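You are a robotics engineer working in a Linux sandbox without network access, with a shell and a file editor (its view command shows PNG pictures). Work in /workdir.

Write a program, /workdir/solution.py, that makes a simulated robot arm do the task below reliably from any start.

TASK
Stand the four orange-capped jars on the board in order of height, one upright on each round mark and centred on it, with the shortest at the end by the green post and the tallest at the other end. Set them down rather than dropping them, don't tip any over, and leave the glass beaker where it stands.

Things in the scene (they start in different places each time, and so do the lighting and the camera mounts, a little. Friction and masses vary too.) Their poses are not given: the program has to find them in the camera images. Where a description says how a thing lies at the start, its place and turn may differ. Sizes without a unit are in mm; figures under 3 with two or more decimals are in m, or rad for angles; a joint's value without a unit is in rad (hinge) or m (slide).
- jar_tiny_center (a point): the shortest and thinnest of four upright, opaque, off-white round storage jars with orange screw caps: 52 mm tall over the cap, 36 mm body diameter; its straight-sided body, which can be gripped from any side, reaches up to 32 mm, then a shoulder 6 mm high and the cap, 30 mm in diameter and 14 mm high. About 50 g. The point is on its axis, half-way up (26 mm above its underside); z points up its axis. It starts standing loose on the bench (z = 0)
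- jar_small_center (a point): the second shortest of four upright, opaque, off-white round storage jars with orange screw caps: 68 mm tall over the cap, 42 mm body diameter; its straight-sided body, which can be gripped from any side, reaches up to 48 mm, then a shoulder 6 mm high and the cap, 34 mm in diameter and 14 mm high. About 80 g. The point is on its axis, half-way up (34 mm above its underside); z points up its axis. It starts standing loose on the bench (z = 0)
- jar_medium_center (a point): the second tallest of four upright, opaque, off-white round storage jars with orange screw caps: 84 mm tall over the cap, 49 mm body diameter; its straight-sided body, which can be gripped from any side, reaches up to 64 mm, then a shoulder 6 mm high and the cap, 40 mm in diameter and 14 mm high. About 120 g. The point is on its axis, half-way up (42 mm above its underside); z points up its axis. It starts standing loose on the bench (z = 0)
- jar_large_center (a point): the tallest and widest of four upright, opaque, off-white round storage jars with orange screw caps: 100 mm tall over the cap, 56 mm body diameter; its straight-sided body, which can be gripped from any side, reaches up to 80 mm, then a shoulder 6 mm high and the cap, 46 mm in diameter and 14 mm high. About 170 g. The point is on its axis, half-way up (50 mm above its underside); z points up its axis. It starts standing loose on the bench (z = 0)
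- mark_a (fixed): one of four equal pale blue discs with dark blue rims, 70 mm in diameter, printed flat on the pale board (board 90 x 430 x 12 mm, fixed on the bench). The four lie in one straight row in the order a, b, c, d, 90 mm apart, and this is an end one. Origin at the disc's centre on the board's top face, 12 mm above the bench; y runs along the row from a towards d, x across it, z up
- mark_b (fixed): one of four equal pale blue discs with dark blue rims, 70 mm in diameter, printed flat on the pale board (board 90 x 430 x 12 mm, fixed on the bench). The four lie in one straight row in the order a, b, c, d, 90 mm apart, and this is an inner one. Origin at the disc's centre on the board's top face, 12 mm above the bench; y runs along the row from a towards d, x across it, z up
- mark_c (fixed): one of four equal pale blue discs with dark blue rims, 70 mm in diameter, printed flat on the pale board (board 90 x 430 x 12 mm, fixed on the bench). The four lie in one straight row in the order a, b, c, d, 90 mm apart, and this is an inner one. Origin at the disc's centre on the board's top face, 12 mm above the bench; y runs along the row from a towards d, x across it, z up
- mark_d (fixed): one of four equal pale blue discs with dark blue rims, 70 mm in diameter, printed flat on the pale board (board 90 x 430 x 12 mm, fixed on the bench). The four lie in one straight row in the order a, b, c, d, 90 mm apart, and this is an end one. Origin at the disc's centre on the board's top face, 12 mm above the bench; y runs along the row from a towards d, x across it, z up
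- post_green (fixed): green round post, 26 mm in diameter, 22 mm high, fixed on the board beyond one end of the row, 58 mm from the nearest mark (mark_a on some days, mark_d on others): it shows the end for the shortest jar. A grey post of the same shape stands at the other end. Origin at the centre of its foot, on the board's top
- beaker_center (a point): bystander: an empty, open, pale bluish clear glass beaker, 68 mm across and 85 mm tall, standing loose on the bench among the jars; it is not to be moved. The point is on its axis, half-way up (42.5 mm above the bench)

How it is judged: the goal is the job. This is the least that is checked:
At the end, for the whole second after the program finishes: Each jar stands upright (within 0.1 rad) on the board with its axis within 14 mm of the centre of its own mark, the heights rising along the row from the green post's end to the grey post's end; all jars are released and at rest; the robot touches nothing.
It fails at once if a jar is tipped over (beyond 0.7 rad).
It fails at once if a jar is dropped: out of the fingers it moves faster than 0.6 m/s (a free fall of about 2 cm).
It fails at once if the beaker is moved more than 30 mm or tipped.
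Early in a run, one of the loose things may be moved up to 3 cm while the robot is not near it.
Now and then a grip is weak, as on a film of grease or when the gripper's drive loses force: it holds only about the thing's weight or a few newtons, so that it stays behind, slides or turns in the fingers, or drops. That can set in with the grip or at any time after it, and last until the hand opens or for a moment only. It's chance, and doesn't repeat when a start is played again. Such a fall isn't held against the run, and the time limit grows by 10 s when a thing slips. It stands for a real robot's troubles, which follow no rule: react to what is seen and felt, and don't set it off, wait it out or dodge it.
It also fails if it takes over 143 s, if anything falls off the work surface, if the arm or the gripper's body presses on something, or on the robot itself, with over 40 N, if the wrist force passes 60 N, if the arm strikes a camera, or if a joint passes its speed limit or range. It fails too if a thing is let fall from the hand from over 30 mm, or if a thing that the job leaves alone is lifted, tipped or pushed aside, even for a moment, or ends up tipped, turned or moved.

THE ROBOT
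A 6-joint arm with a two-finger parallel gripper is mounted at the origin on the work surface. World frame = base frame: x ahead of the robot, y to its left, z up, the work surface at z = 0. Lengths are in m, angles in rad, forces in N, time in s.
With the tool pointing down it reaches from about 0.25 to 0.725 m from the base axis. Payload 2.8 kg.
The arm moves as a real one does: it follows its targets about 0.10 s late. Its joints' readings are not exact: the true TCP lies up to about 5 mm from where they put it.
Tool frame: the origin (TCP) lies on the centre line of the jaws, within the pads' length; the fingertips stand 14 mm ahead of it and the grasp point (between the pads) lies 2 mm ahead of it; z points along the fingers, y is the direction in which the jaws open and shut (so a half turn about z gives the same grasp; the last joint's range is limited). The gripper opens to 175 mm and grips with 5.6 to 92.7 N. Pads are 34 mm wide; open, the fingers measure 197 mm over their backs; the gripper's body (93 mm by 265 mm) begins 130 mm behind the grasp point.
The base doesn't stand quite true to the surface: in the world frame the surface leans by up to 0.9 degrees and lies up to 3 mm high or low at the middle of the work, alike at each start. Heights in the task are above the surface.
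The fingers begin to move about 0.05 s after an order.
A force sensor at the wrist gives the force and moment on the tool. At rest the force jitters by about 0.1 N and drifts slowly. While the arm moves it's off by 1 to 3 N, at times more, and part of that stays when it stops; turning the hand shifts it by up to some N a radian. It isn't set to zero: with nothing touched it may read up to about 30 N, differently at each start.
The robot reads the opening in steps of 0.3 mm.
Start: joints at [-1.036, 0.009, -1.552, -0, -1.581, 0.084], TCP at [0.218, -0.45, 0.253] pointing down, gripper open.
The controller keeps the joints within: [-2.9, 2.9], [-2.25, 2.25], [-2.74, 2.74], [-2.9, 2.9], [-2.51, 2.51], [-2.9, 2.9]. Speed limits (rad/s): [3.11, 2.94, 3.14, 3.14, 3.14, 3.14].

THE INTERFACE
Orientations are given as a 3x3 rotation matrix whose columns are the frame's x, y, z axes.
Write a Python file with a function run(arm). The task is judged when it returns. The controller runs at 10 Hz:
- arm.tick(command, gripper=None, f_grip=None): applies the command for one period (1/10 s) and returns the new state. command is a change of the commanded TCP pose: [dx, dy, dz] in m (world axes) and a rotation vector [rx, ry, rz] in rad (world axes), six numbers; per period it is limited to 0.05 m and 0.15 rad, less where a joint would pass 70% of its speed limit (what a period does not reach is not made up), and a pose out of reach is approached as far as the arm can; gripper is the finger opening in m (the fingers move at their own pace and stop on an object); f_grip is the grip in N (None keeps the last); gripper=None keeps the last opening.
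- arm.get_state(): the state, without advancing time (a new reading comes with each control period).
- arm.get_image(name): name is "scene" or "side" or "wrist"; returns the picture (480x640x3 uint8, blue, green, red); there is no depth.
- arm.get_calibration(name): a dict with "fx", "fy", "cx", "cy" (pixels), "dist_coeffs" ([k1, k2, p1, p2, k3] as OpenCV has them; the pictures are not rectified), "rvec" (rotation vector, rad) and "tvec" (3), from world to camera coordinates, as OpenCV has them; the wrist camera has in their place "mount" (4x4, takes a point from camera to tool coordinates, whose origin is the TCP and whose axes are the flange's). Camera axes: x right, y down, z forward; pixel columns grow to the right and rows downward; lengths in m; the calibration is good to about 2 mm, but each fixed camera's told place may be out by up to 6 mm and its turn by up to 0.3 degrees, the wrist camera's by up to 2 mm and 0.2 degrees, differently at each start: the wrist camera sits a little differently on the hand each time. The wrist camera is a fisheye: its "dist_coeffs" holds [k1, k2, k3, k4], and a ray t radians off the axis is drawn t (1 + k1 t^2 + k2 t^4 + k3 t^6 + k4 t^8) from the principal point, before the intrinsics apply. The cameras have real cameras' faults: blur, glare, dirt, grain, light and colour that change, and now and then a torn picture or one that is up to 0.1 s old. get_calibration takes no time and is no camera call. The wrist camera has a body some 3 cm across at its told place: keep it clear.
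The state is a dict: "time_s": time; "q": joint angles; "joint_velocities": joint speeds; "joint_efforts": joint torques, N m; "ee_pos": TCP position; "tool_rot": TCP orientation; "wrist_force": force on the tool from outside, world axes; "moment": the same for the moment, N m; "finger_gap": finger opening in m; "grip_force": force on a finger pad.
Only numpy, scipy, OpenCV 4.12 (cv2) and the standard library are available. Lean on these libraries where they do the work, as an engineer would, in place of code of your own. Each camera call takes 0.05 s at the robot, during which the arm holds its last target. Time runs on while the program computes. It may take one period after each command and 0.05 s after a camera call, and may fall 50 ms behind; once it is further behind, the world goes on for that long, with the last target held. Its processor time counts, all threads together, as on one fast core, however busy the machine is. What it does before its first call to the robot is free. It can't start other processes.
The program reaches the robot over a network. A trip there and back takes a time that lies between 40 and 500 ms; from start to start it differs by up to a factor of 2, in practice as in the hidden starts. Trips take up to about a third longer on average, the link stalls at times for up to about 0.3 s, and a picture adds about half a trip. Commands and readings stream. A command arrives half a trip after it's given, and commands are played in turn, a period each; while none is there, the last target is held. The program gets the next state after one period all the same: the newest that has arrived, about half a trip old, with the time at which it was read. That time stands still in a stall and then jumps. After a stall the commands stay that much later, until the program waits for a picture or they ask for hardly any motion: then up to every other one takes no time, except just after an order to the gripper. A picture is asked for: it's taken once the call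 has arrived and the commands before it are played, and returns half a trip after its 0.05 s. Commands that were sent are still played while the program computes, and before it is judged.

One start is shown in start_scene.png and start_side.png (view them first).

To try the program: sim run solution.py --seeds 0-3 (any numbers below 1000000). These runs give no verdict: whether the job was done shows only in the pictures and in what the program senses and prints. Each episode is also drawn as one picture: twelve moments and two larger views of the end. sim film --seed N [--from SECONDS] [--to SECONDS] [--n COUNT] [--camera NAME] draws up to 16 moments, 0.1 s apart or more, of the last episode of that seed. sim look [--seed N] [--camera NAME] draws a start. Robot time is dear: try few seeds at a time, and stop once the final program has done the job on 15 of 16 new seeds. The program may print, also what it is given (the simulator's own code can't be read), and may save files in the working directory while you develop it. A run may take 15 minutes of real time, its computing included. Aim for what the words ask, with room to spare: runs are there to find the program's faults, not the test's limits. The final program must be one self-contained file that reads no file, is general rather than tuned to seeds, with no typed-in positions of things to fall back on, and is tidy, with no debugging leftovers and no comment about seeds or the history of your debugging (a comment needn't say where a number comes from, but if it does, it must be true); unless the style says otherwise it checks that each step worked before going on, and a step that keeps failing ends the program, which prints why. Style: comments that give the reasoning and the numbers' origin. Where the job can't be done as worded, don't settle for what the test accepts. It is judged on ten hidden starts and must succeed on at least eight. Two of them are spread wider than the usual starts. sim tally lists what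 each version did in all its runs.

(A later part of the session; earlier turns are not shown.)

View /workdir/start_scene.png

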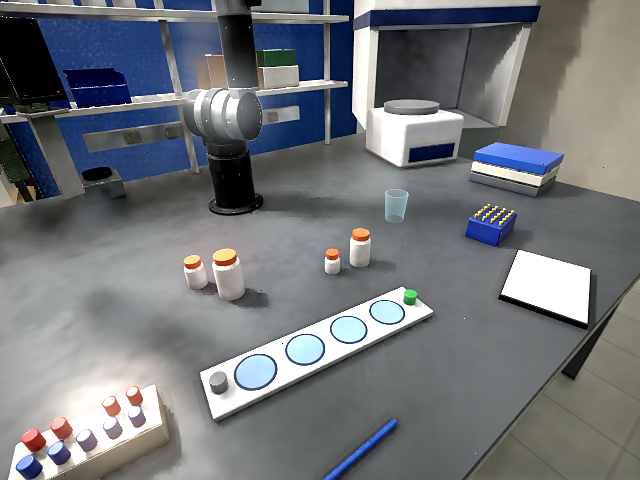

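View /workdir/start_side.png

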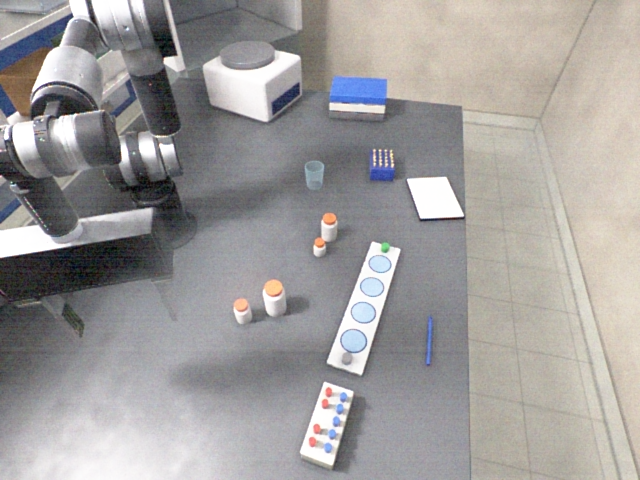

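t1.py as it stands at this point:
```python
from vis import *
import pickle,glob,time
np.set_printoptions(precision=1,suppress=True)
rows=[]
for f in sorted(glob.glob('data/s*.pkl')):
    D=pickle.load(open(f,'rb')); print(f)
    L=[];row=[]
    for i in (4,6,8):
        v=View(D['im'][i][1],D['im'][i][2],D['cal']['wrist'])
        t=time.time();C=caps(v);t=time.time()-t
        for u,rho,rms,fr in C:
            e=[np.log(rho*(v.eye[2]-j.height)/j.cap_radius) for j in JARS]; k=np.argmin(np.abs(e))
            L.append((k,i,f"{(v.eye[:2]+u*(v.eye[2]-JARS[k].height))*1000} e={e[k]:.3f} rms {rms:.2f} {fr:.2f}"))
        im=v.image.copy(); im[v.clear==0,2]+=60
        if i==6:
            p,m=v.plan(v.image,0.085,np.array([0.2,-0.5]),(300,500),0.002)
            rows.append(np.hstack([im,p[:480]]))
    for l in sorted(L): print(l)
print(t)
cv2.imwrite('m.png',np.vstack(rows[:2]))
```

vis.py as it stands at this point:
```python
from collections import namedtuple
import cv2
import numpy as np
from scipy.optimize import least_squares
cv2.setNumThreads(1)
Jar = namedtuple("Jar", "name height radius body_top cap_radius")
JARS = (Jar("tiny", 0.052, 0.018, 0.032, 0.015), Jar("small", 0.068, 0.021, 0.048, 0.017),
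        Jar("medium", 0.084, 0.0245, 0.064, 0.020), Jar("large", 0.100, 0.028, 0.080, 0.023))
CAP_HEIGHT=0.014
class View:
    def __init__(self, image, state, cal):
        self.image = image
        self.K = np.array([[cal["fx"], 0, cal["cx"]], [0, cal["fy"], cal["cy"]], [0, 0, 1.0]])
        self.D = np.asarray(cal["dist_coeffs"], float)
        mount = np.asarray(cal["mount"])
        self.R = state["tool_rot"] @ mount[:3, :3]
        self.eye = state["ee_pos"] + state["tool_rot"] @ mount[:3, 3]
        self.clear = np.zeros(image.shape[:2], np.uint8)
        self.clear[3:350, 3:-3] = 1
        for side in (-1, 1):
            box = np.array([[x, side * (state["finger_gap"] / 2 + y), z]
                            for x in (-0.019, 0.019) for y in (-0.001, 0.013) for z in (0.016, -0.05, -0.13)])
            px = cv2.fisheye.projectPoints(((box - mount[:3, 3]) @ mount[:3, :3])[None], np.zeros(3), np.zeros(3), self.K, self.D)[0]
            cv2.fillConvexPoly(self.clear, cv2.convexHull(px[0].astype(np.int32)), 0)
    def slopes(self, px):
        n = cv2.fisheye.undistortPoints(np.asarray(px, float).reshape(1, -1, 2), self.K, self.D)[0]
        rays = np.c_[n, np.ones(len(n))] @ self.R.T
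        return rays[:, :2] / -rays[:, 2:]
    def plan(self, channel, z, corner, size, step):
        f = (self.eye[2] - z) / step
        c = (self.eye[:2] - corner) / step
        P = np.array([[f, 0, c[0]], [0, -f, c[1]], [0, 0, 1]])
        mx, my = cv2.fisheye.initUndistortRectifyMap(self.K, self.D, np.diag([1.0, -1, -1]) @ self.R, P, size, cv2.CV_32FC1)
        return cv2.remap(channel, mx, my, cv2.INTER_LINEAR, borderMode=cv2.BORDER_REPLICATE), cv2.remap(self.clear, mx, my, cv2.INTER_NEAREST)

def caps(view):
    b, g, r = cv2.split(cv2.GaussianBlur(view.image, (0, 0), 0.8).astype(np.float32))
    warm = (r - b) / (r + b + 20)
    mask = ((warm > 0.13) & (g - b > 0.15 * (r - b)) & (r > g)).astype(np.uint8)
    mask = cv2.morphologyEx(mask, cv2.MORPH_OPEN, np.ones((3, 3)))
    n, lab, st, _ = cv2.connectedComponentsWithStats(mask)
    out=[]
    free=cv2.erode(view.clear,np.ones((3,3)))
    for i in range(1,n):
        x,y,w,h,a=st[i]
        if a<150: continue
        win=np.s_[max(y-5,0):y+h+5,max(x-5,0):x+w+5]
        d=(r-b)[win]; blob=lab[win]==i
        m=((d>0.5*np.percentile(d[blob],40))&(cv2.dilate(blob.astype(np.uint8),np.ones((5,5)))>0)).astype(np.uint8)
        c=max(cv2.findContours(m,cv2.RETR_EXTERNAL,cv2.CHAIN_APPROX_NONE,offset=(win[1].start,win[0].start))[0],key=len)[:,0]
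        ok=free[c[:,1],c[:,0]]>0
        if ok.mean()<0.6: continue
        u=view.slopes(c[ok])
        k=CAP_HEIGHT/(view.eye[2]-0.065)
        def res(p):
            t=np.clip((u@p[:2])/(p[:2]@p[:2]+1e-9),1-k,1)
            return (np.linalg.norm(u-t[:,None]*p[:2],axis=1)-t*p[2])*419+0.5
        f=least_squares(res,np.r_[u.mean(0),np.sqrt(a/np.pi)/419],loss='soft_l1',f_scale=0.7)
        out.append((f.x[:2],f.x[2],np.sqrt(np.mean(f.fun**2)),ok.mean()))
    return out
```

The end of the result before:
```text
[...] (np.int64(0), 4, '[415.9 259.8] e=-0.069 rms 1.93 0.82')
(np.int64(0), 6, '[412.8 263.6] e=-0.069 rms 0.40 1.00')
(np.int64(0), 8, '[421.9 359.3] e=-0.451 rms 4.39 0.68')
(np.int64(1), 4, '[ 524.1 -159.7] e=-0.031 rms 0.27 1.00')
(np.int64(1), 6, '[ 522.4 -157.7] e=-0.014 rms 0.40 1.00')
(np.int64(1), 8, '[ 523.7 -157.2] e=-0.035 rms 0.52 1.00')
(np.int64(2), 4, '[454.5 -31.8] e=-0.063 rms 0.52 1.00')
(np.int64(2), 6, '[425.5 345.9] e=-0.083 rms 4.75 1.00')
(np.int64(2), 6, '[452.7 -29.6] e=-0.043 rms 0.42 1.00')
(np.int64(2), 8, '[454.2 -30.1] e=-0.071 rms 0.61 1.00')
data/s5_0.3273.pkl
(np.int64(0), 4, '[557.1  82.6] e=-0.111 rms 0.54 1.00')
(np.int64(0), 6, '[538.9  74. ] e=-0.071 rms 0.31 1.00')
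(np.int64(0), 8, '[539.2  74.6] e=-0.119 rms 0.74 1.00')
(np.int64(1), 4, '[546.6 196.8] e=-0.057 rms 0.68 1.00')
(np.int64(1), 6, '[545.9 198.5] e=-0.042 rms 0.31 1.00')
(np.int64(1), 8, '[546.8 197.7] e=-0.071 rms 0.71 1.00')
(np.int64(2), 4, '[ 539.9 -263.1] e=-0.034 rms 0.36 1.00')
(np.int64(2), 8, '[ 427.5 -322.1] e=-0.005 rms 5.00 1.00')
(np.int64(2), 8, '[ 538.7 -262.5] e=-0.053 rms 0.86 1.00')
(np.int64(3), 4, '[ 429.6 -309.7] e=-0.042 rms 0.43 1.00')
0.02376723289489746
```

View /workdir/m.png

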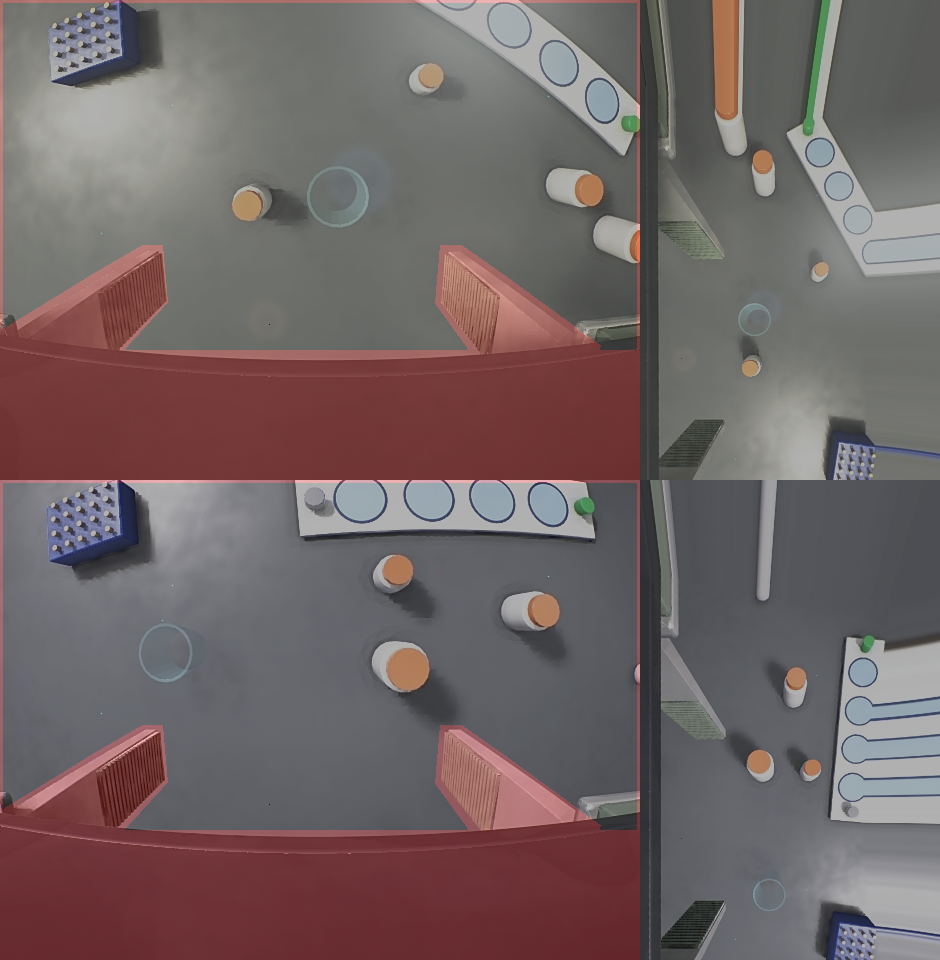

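```bash
cd /workdir; cat > t2.py <<'E'
from vis import *
import pickle,glob
F=sorted(glob.glob('data/s*.pkl'))
T=[]
for k,i,x,y in [(4,6,152,200),(0,4,18,210),(5,8,580,305),(1,8,230,310),(3,8,160,318),(2,6,527,118),(4,4,14,212),(3,6,332,200)]:
    D=pickle.load(open(F[k],'rb')); im=cv2.copyMakeBorder(D['im'][i][1],50,50,50,50,0)[y+5:y+95,x+5:x+95]
    b,g,r=cv2.split(cv2.GaussianBlur(im,(0,0),.8).astype(np.float32))
    c=[im]+[cv2.cvtColor(np.clip(a,0,255).astype(np.uint8),8) for a in ((r-b)*2+40,(r-b)/(r+b+20)*500+40)]
    T.append(cv2.resize(np.vstack(c),None,fx=2.7,fy=2.7,interpolation=0))
cv2.imwrite('m.png',np.hstack(T))
E
python3 t2.py
```

View /workdir/m.png

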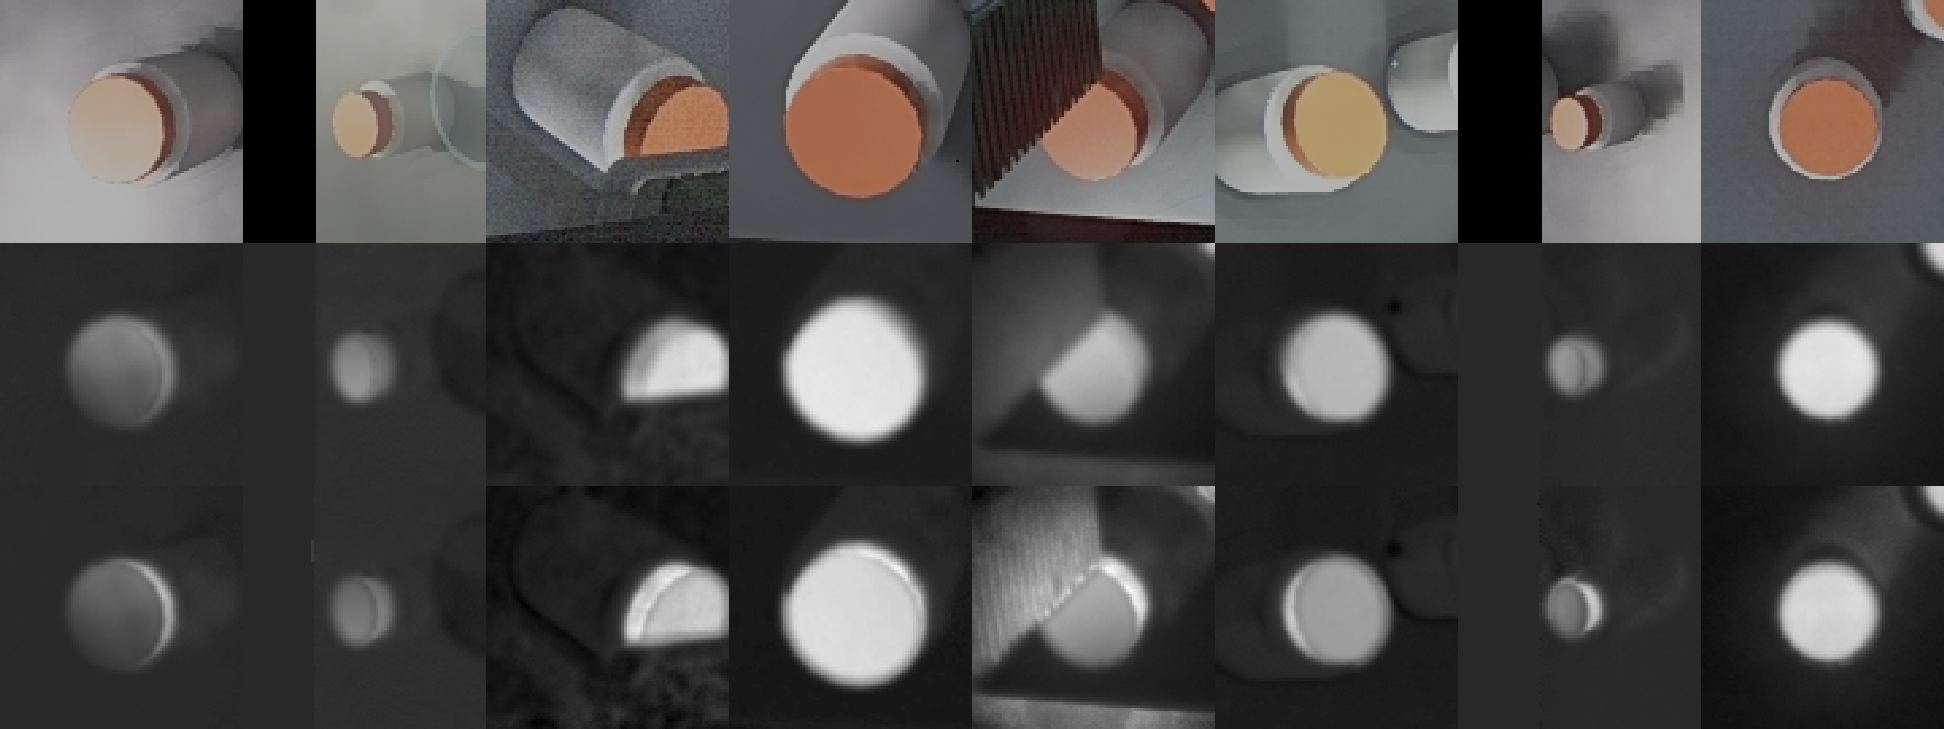

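```bash
cd /workdir; python3 - <<'E'
s=open('vis.py').read()
s=s[:s.index('def caps')]+'''
def caps(view):
    b, g, r = cv2.split(cv2.GaussianBlur(view.image, (0, 0), 0.8).astype(np.float32))
    warm = r - b
    warm -= np.median(warm[:350:8, ::8])
    mask = ((warm > 25) & (g - b > 0.12 * (r - b)) & (r > g) & (view.clear > 0)).astype(np.uint8)
    mask = cv2.morphologyEx(mask, cv2.MORPH_OPEN, np.ones((5, 5)))
    n, lab, st, cen = cv2.connectedComponentsWithStats(mask)
    out=[]
    free=cv2.erode(view.clear,np.ones((5,5)))
    ang=np.linspace(0,2*np.pi,60,endpoint=False); spokes=np.c_[np.cos(ang),np.sin(ang)]
    for i in range(1,n):
        a=st[i,4]
        if a<150: continue
        size=np.sqrt(a/np.pi)
        w=warm[lab==i]
        rad=np.arange(0.35*size,1.6*size,0.25)
        grid=(cen[i]+spokes[:,None]*rad[:,None]).astype(np.float32)
        prof=cv2.remap(np.minimum(warm,np.percentile(w,40)),grid,None,cv2.INTER_LINEAR,borderMode=cv2.BORDER_REPLICATE)
        fall=cv2.GaussianBlur(np.gradient(prof,axis=1),(13,1),2.5)
        k=fall.argmin(1); px=grid[np.arange(60),k]
        ok=cv2.remap(free,px[None],None,cv2.INTER_NEAREST)[0]>0
        if ok.mean()<0.6: continue
        u=view.slopes(px[ok])
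        k=CAP_HEIGHT/(view.eye[2]-0.065)
        def res(p):
            t=np.clip((u@p[:2])/(p[:2]@p[:2]+1e-9),1-k,1)
            return (np.linalg.norm(u-t[:,None]*p[:2],axis=1)-t*p[2])*419
        f=least_squares(res,np.r_[u.mean(0),size/419],loss='cauchy',f_scale=0.7)
        out.append((f.x[:2],f.x[2],np.percentile(abs(f.fun),75),ok.mean()))
    return out

def ring_scores(view, channel, z, radius, width, corner, size, step, sectors=12):
    """ridge strength along a circle"""
    img, clear = view.plan(channel, z, corner, size, step)
    n=int((radius+0.008)/step)
    y,x=np.mgrid[-n:n+1,-n:n+1]*step
    d=(np.hypot(x,y)-radius)/width
    k=((1-d*d)*np.exp(-d*d/2)).astype(np.float32)
    k[k>0]/=k[k>0].sum(); k[k<0]/=-k[k<0].sum()
    s=cv2.filter2D(img,-1,k)
    seen=cv2.filter2D(clear.astype(np.float32),-1,np.maximum(k,0),borderType=cv2.BORDER_CONSTANT)
    return s,seen
'''
open('vis.py','w').write(s)
E
python3 t1.py
cat > t3.py <<'E'
from vis import *
import pickle,glob,time
rows=[]
for f in sorted(glob.glob('data/s*.pkl')):
    D=pickle.load(open(f,'rb')); row=[]
    for i in (4,6):
        v=View(D['im'][i][1],D['im'][i][2],D['cal']['wrist'])
        b,g,r=cv2.split(cv2.GaussianBlur(v.image,(0,0),.7).astype(np.float32))
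        cy=(b+g)/2-r; cy-=np.median(cy[:350])
        c=np.array([.2,-.5])
        s,seen=ring_scores(v,np.clip(cy,-5,25)+0.3*np.minimum(g,255),.085,.033,.002,c,(300,500),.002)
        s2,_=ring_scores(v,-np.log(r+20),.012,.0335,.002,c,(300,500),.002)
        row+=[np.clip(v.plan(cy,.085,c,(300,500),.002)[0]*6+80,0,255).T,np.clip(s*(seen>.6)*20,0,255).T]
        print(f,i,(s*(seen>.6)).max(),(s2*(seen>.6)).max())
    rows.append(np.hstack(row))
cv2.imwrite('m.png',np.vstack(rows).astype(np.uint8))
E
python3 t3.py
```

View /workdir/m.png

```text
data/s0_0.3006.pkl
(np.int64(0), 4, '[572.1  25.7] e=-0.129 rms 1.05 1.00')
(np.int64(0), 6, '[ 364.2 -301.7] e=-1.007 rms 4.99 0.60')
(np.int64(0), 6, '[570.   26.8] e=-0.075 rms 0.31 1.00')
(np.int64(0), 8, '[571.3  27. ] e=-0.083 rms 0.41 1.00')
(np.int64(1), 4, '[418.4 235.4] e=-0.009 rms 0.57 1.00')
(np.int64(1), 6, '[416.4 239.5] e=-0.033 rms 0.31 1.00')
(np.int64(2), 4, '[ 445.9 -183.5] e=-0.032 rms 0.18 1.00')
(np.int64(2), 6, '[ 444.  -182.4] e=-0.032 rms 0.25 1.00')
(np.int64(3), 4, '[ 376.6 -282.3] e=-0.036 rms 0.28 1.00')
data/s1_0.3064.pkl
(np.int64(0), 4, '[ 459.6 -356.8] e=-0.081 rms 0.28 1.00')
(np.int64(0), 8, '[ 439.5 -355.2] e=-0.094 rms 0.40 1.00')
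(np.int64(1), 4, '[548.4  68.5] e=-0.030 rms 0.42 1.00')
(np.int64(1), 6, '[547.9  70.1] e=-0.050 rms 0.34 1.00')
(np.int64(1), 8, '[548.8  70.4] e=-0.060 rms 0.47 1.00')
(np.int64(2), 4, '[ 513.3 -108.8] e=-0.060 rms 0.41 1.00')
(np.int64(2), 6, '[ 512.1 -107.8] e=-0.036 rms 0.32 1.00')
(np.int64(2), 8, '[ 513.1 -107.8] e=-0.046 rms 0.41 0.95')
(np.int64(3), 4, '[439.5  62.9] e=-0.042 rms 0.41 1.00')
(np.int64(3), 6, '[438.1  64.7] e=-0.044 rms 0.28 1.00')
(np.int64(3), 8, '[440.2  64. ] e=-0.046 rms 0.45 1.00')
data/s2_0.3113.pkl
(np.int64(0), 4, '[ 434.9 -223.2] e=-0.085 rms 0.33 1.00')
(np.int64(0), 6, '[ 425.4 -206. ] e=-0.080 rms 0.36 1.00')
(np.int64(1), 4, '[511.1 223.2] e=-0.023 rms 0.50 1.00')
(np.int64(1), 6, '[510.7 227.8] e=-0.046 rms 0.20 1.00')
(np.int64(1), 8, '[512.4 224.2] e=-0.055 rms 0.42 1.00')
(np.int64(2), 4, '[ 559.2 -181.7] e=-0.041 rms 0.25 1.00')
(np.int64(2), 6, '[ 558.2 -179.4] e=-0.033 rms 0.40 1.00')
(np.int64(2), 8, '[ 559.1 -179.3] e=-0.047 rms 0.48 1.00')
(np.int64(3), 4, '[522.2 -78.2] e=-0.043 rms 0.36 1.00')
(np.int64(3), 6, '[521.6 -75.5] e=-0.030 rms 0.44 1.00')
(np.int64(3), 8, '[522.6 -76.4] e=-0.056 rms 0.55 1.00')
data/s3_0.3307.pkl
(np.int64(0), 6, '[499.2 374.8] e=-0.103 rms 0.58 1.00')
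(np.int64(1), 4, '[477.1  84.1] e=-0.035 rms 0.49 1.00')
(np.int64(1), 6, '[476.1  85.9] e=-0.044 rms 0.23 1.00')
(np.int64(1), 8, '[477.2  85.7] e=-0.064 rms 0.87 1.00')
(np.int64(2), 4, '[423.2 139.6] e=-0.037 rms 0.42 1.00')
(np.int64(2), 6, '[422.3 142.5] e=-0.051 rms 0.29 1.00')
(np.int64(2), 8, '[424.6 140.8] e=-0.038 rms 0.53 0.63')
(np.int64(3), 4, '[ 407.7 -397.4] e=-0.052 rms 0.57 1.00')
data/s4_0.3248.pkl
(np.int64(0), 4, '[414.7 259.8] e=-0.047 rms 0.82 0.72')
(np.int64(0), 6, '[412.7 263.8] e=-0.089 rms 0.39 1.00')
(np.int64(1), 4, '[ 524.  -159.6] e=-0.040 rms 0.24 1.00')
(np.int64(1), 6, '[ 522.2 -157.6] e=-0.035 rms 0.44 1.00')
(np.int64(1), 8, '[ 523.6 -157.2] e=-0.039 rms 0.48 1.00')
(np.int64(2), 4, '[454.4 -31.5] e=-0.078 rms 0.56 1.00')
(np.int64(2), 6, '[452.6 -29.7] e=-0.048 rms 0.33 1.00')
(np.int64(2), 8, '[454.2 -29.9] e=-0.071 rms 0.68 1.00')
(np.int64(3), 6, '[426.  343.2] e=-0.035 rms 0.62 1.00')
data/s5_0.3273.pkl
(np.int64(0), 4, '[557.2  82. ] e=-0.081 rms 0.52 1.00')
(np.int64(0), 6, '[ 545.1 -273.2] e=-0.322 rms 6.83 0.85')
(np.int64(0), 6, '[539.   73.8] e=-0.065 rms 0.24 1.00')
(np.int64(0), 8, '[539.1  74.4] e=-0.113 rms 0.52 1.00')
(np.int64(1), 4, '[546.8 196.2] e=-0.010 rms 0.40 1.00')
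(np.int64(1), 6, '[546.3 198.5] e=-0.028 rms 0.29 1.00')
(np.int64(1), 8, '[ 422.6 -332.9] e=0.048 rms 6.67 1.00')
(np.int64(1), 8, '[547.  196.9] e=-0.040 rms 0.39 1.00')
(np.int64(2), 4, '[ 539.9 -263.3] e=-0.027 rms 0.29 1.00')
(np.int64(2), 8, '[ 539.1 -262. ] e=-0.032 rms 0.44 1.00')
(np.int64(3), 4, '[ 429.6 -309.9] e=-0.032 rms 0.41 1.00')
0.04227781295776367
data/s0_0.3006.pkl 4 4.129822 0.4272288
data/s0_0.3006.pkl 6 4.3495765 0.27516302
data/s1_0.3064.pkl 4 2.9268918 0.09622585
data/s1_0.3064.pkl 6 4.194186 0.41079873
data/s2_0.3113.pkl 4 3.6599994 0.31586105
data/s2_0.3113.pkl 6 7.1240463 0.331801
data/s3_0.3307.pkl 4 5.6476803 0.3265724
data/s3_0.3307.pkl 6 5.216772 0.41969687
data/s4_0.3248.pkl 4 4.4619217 0.06529141
data/s4_0.3248.pkl 6 5.1435356 0.4526073
data/s5_0.3273.pkl 4 8.907197 0.30525166
data/s5_0.3273.pkl 6 9.24397 0.38226575
```

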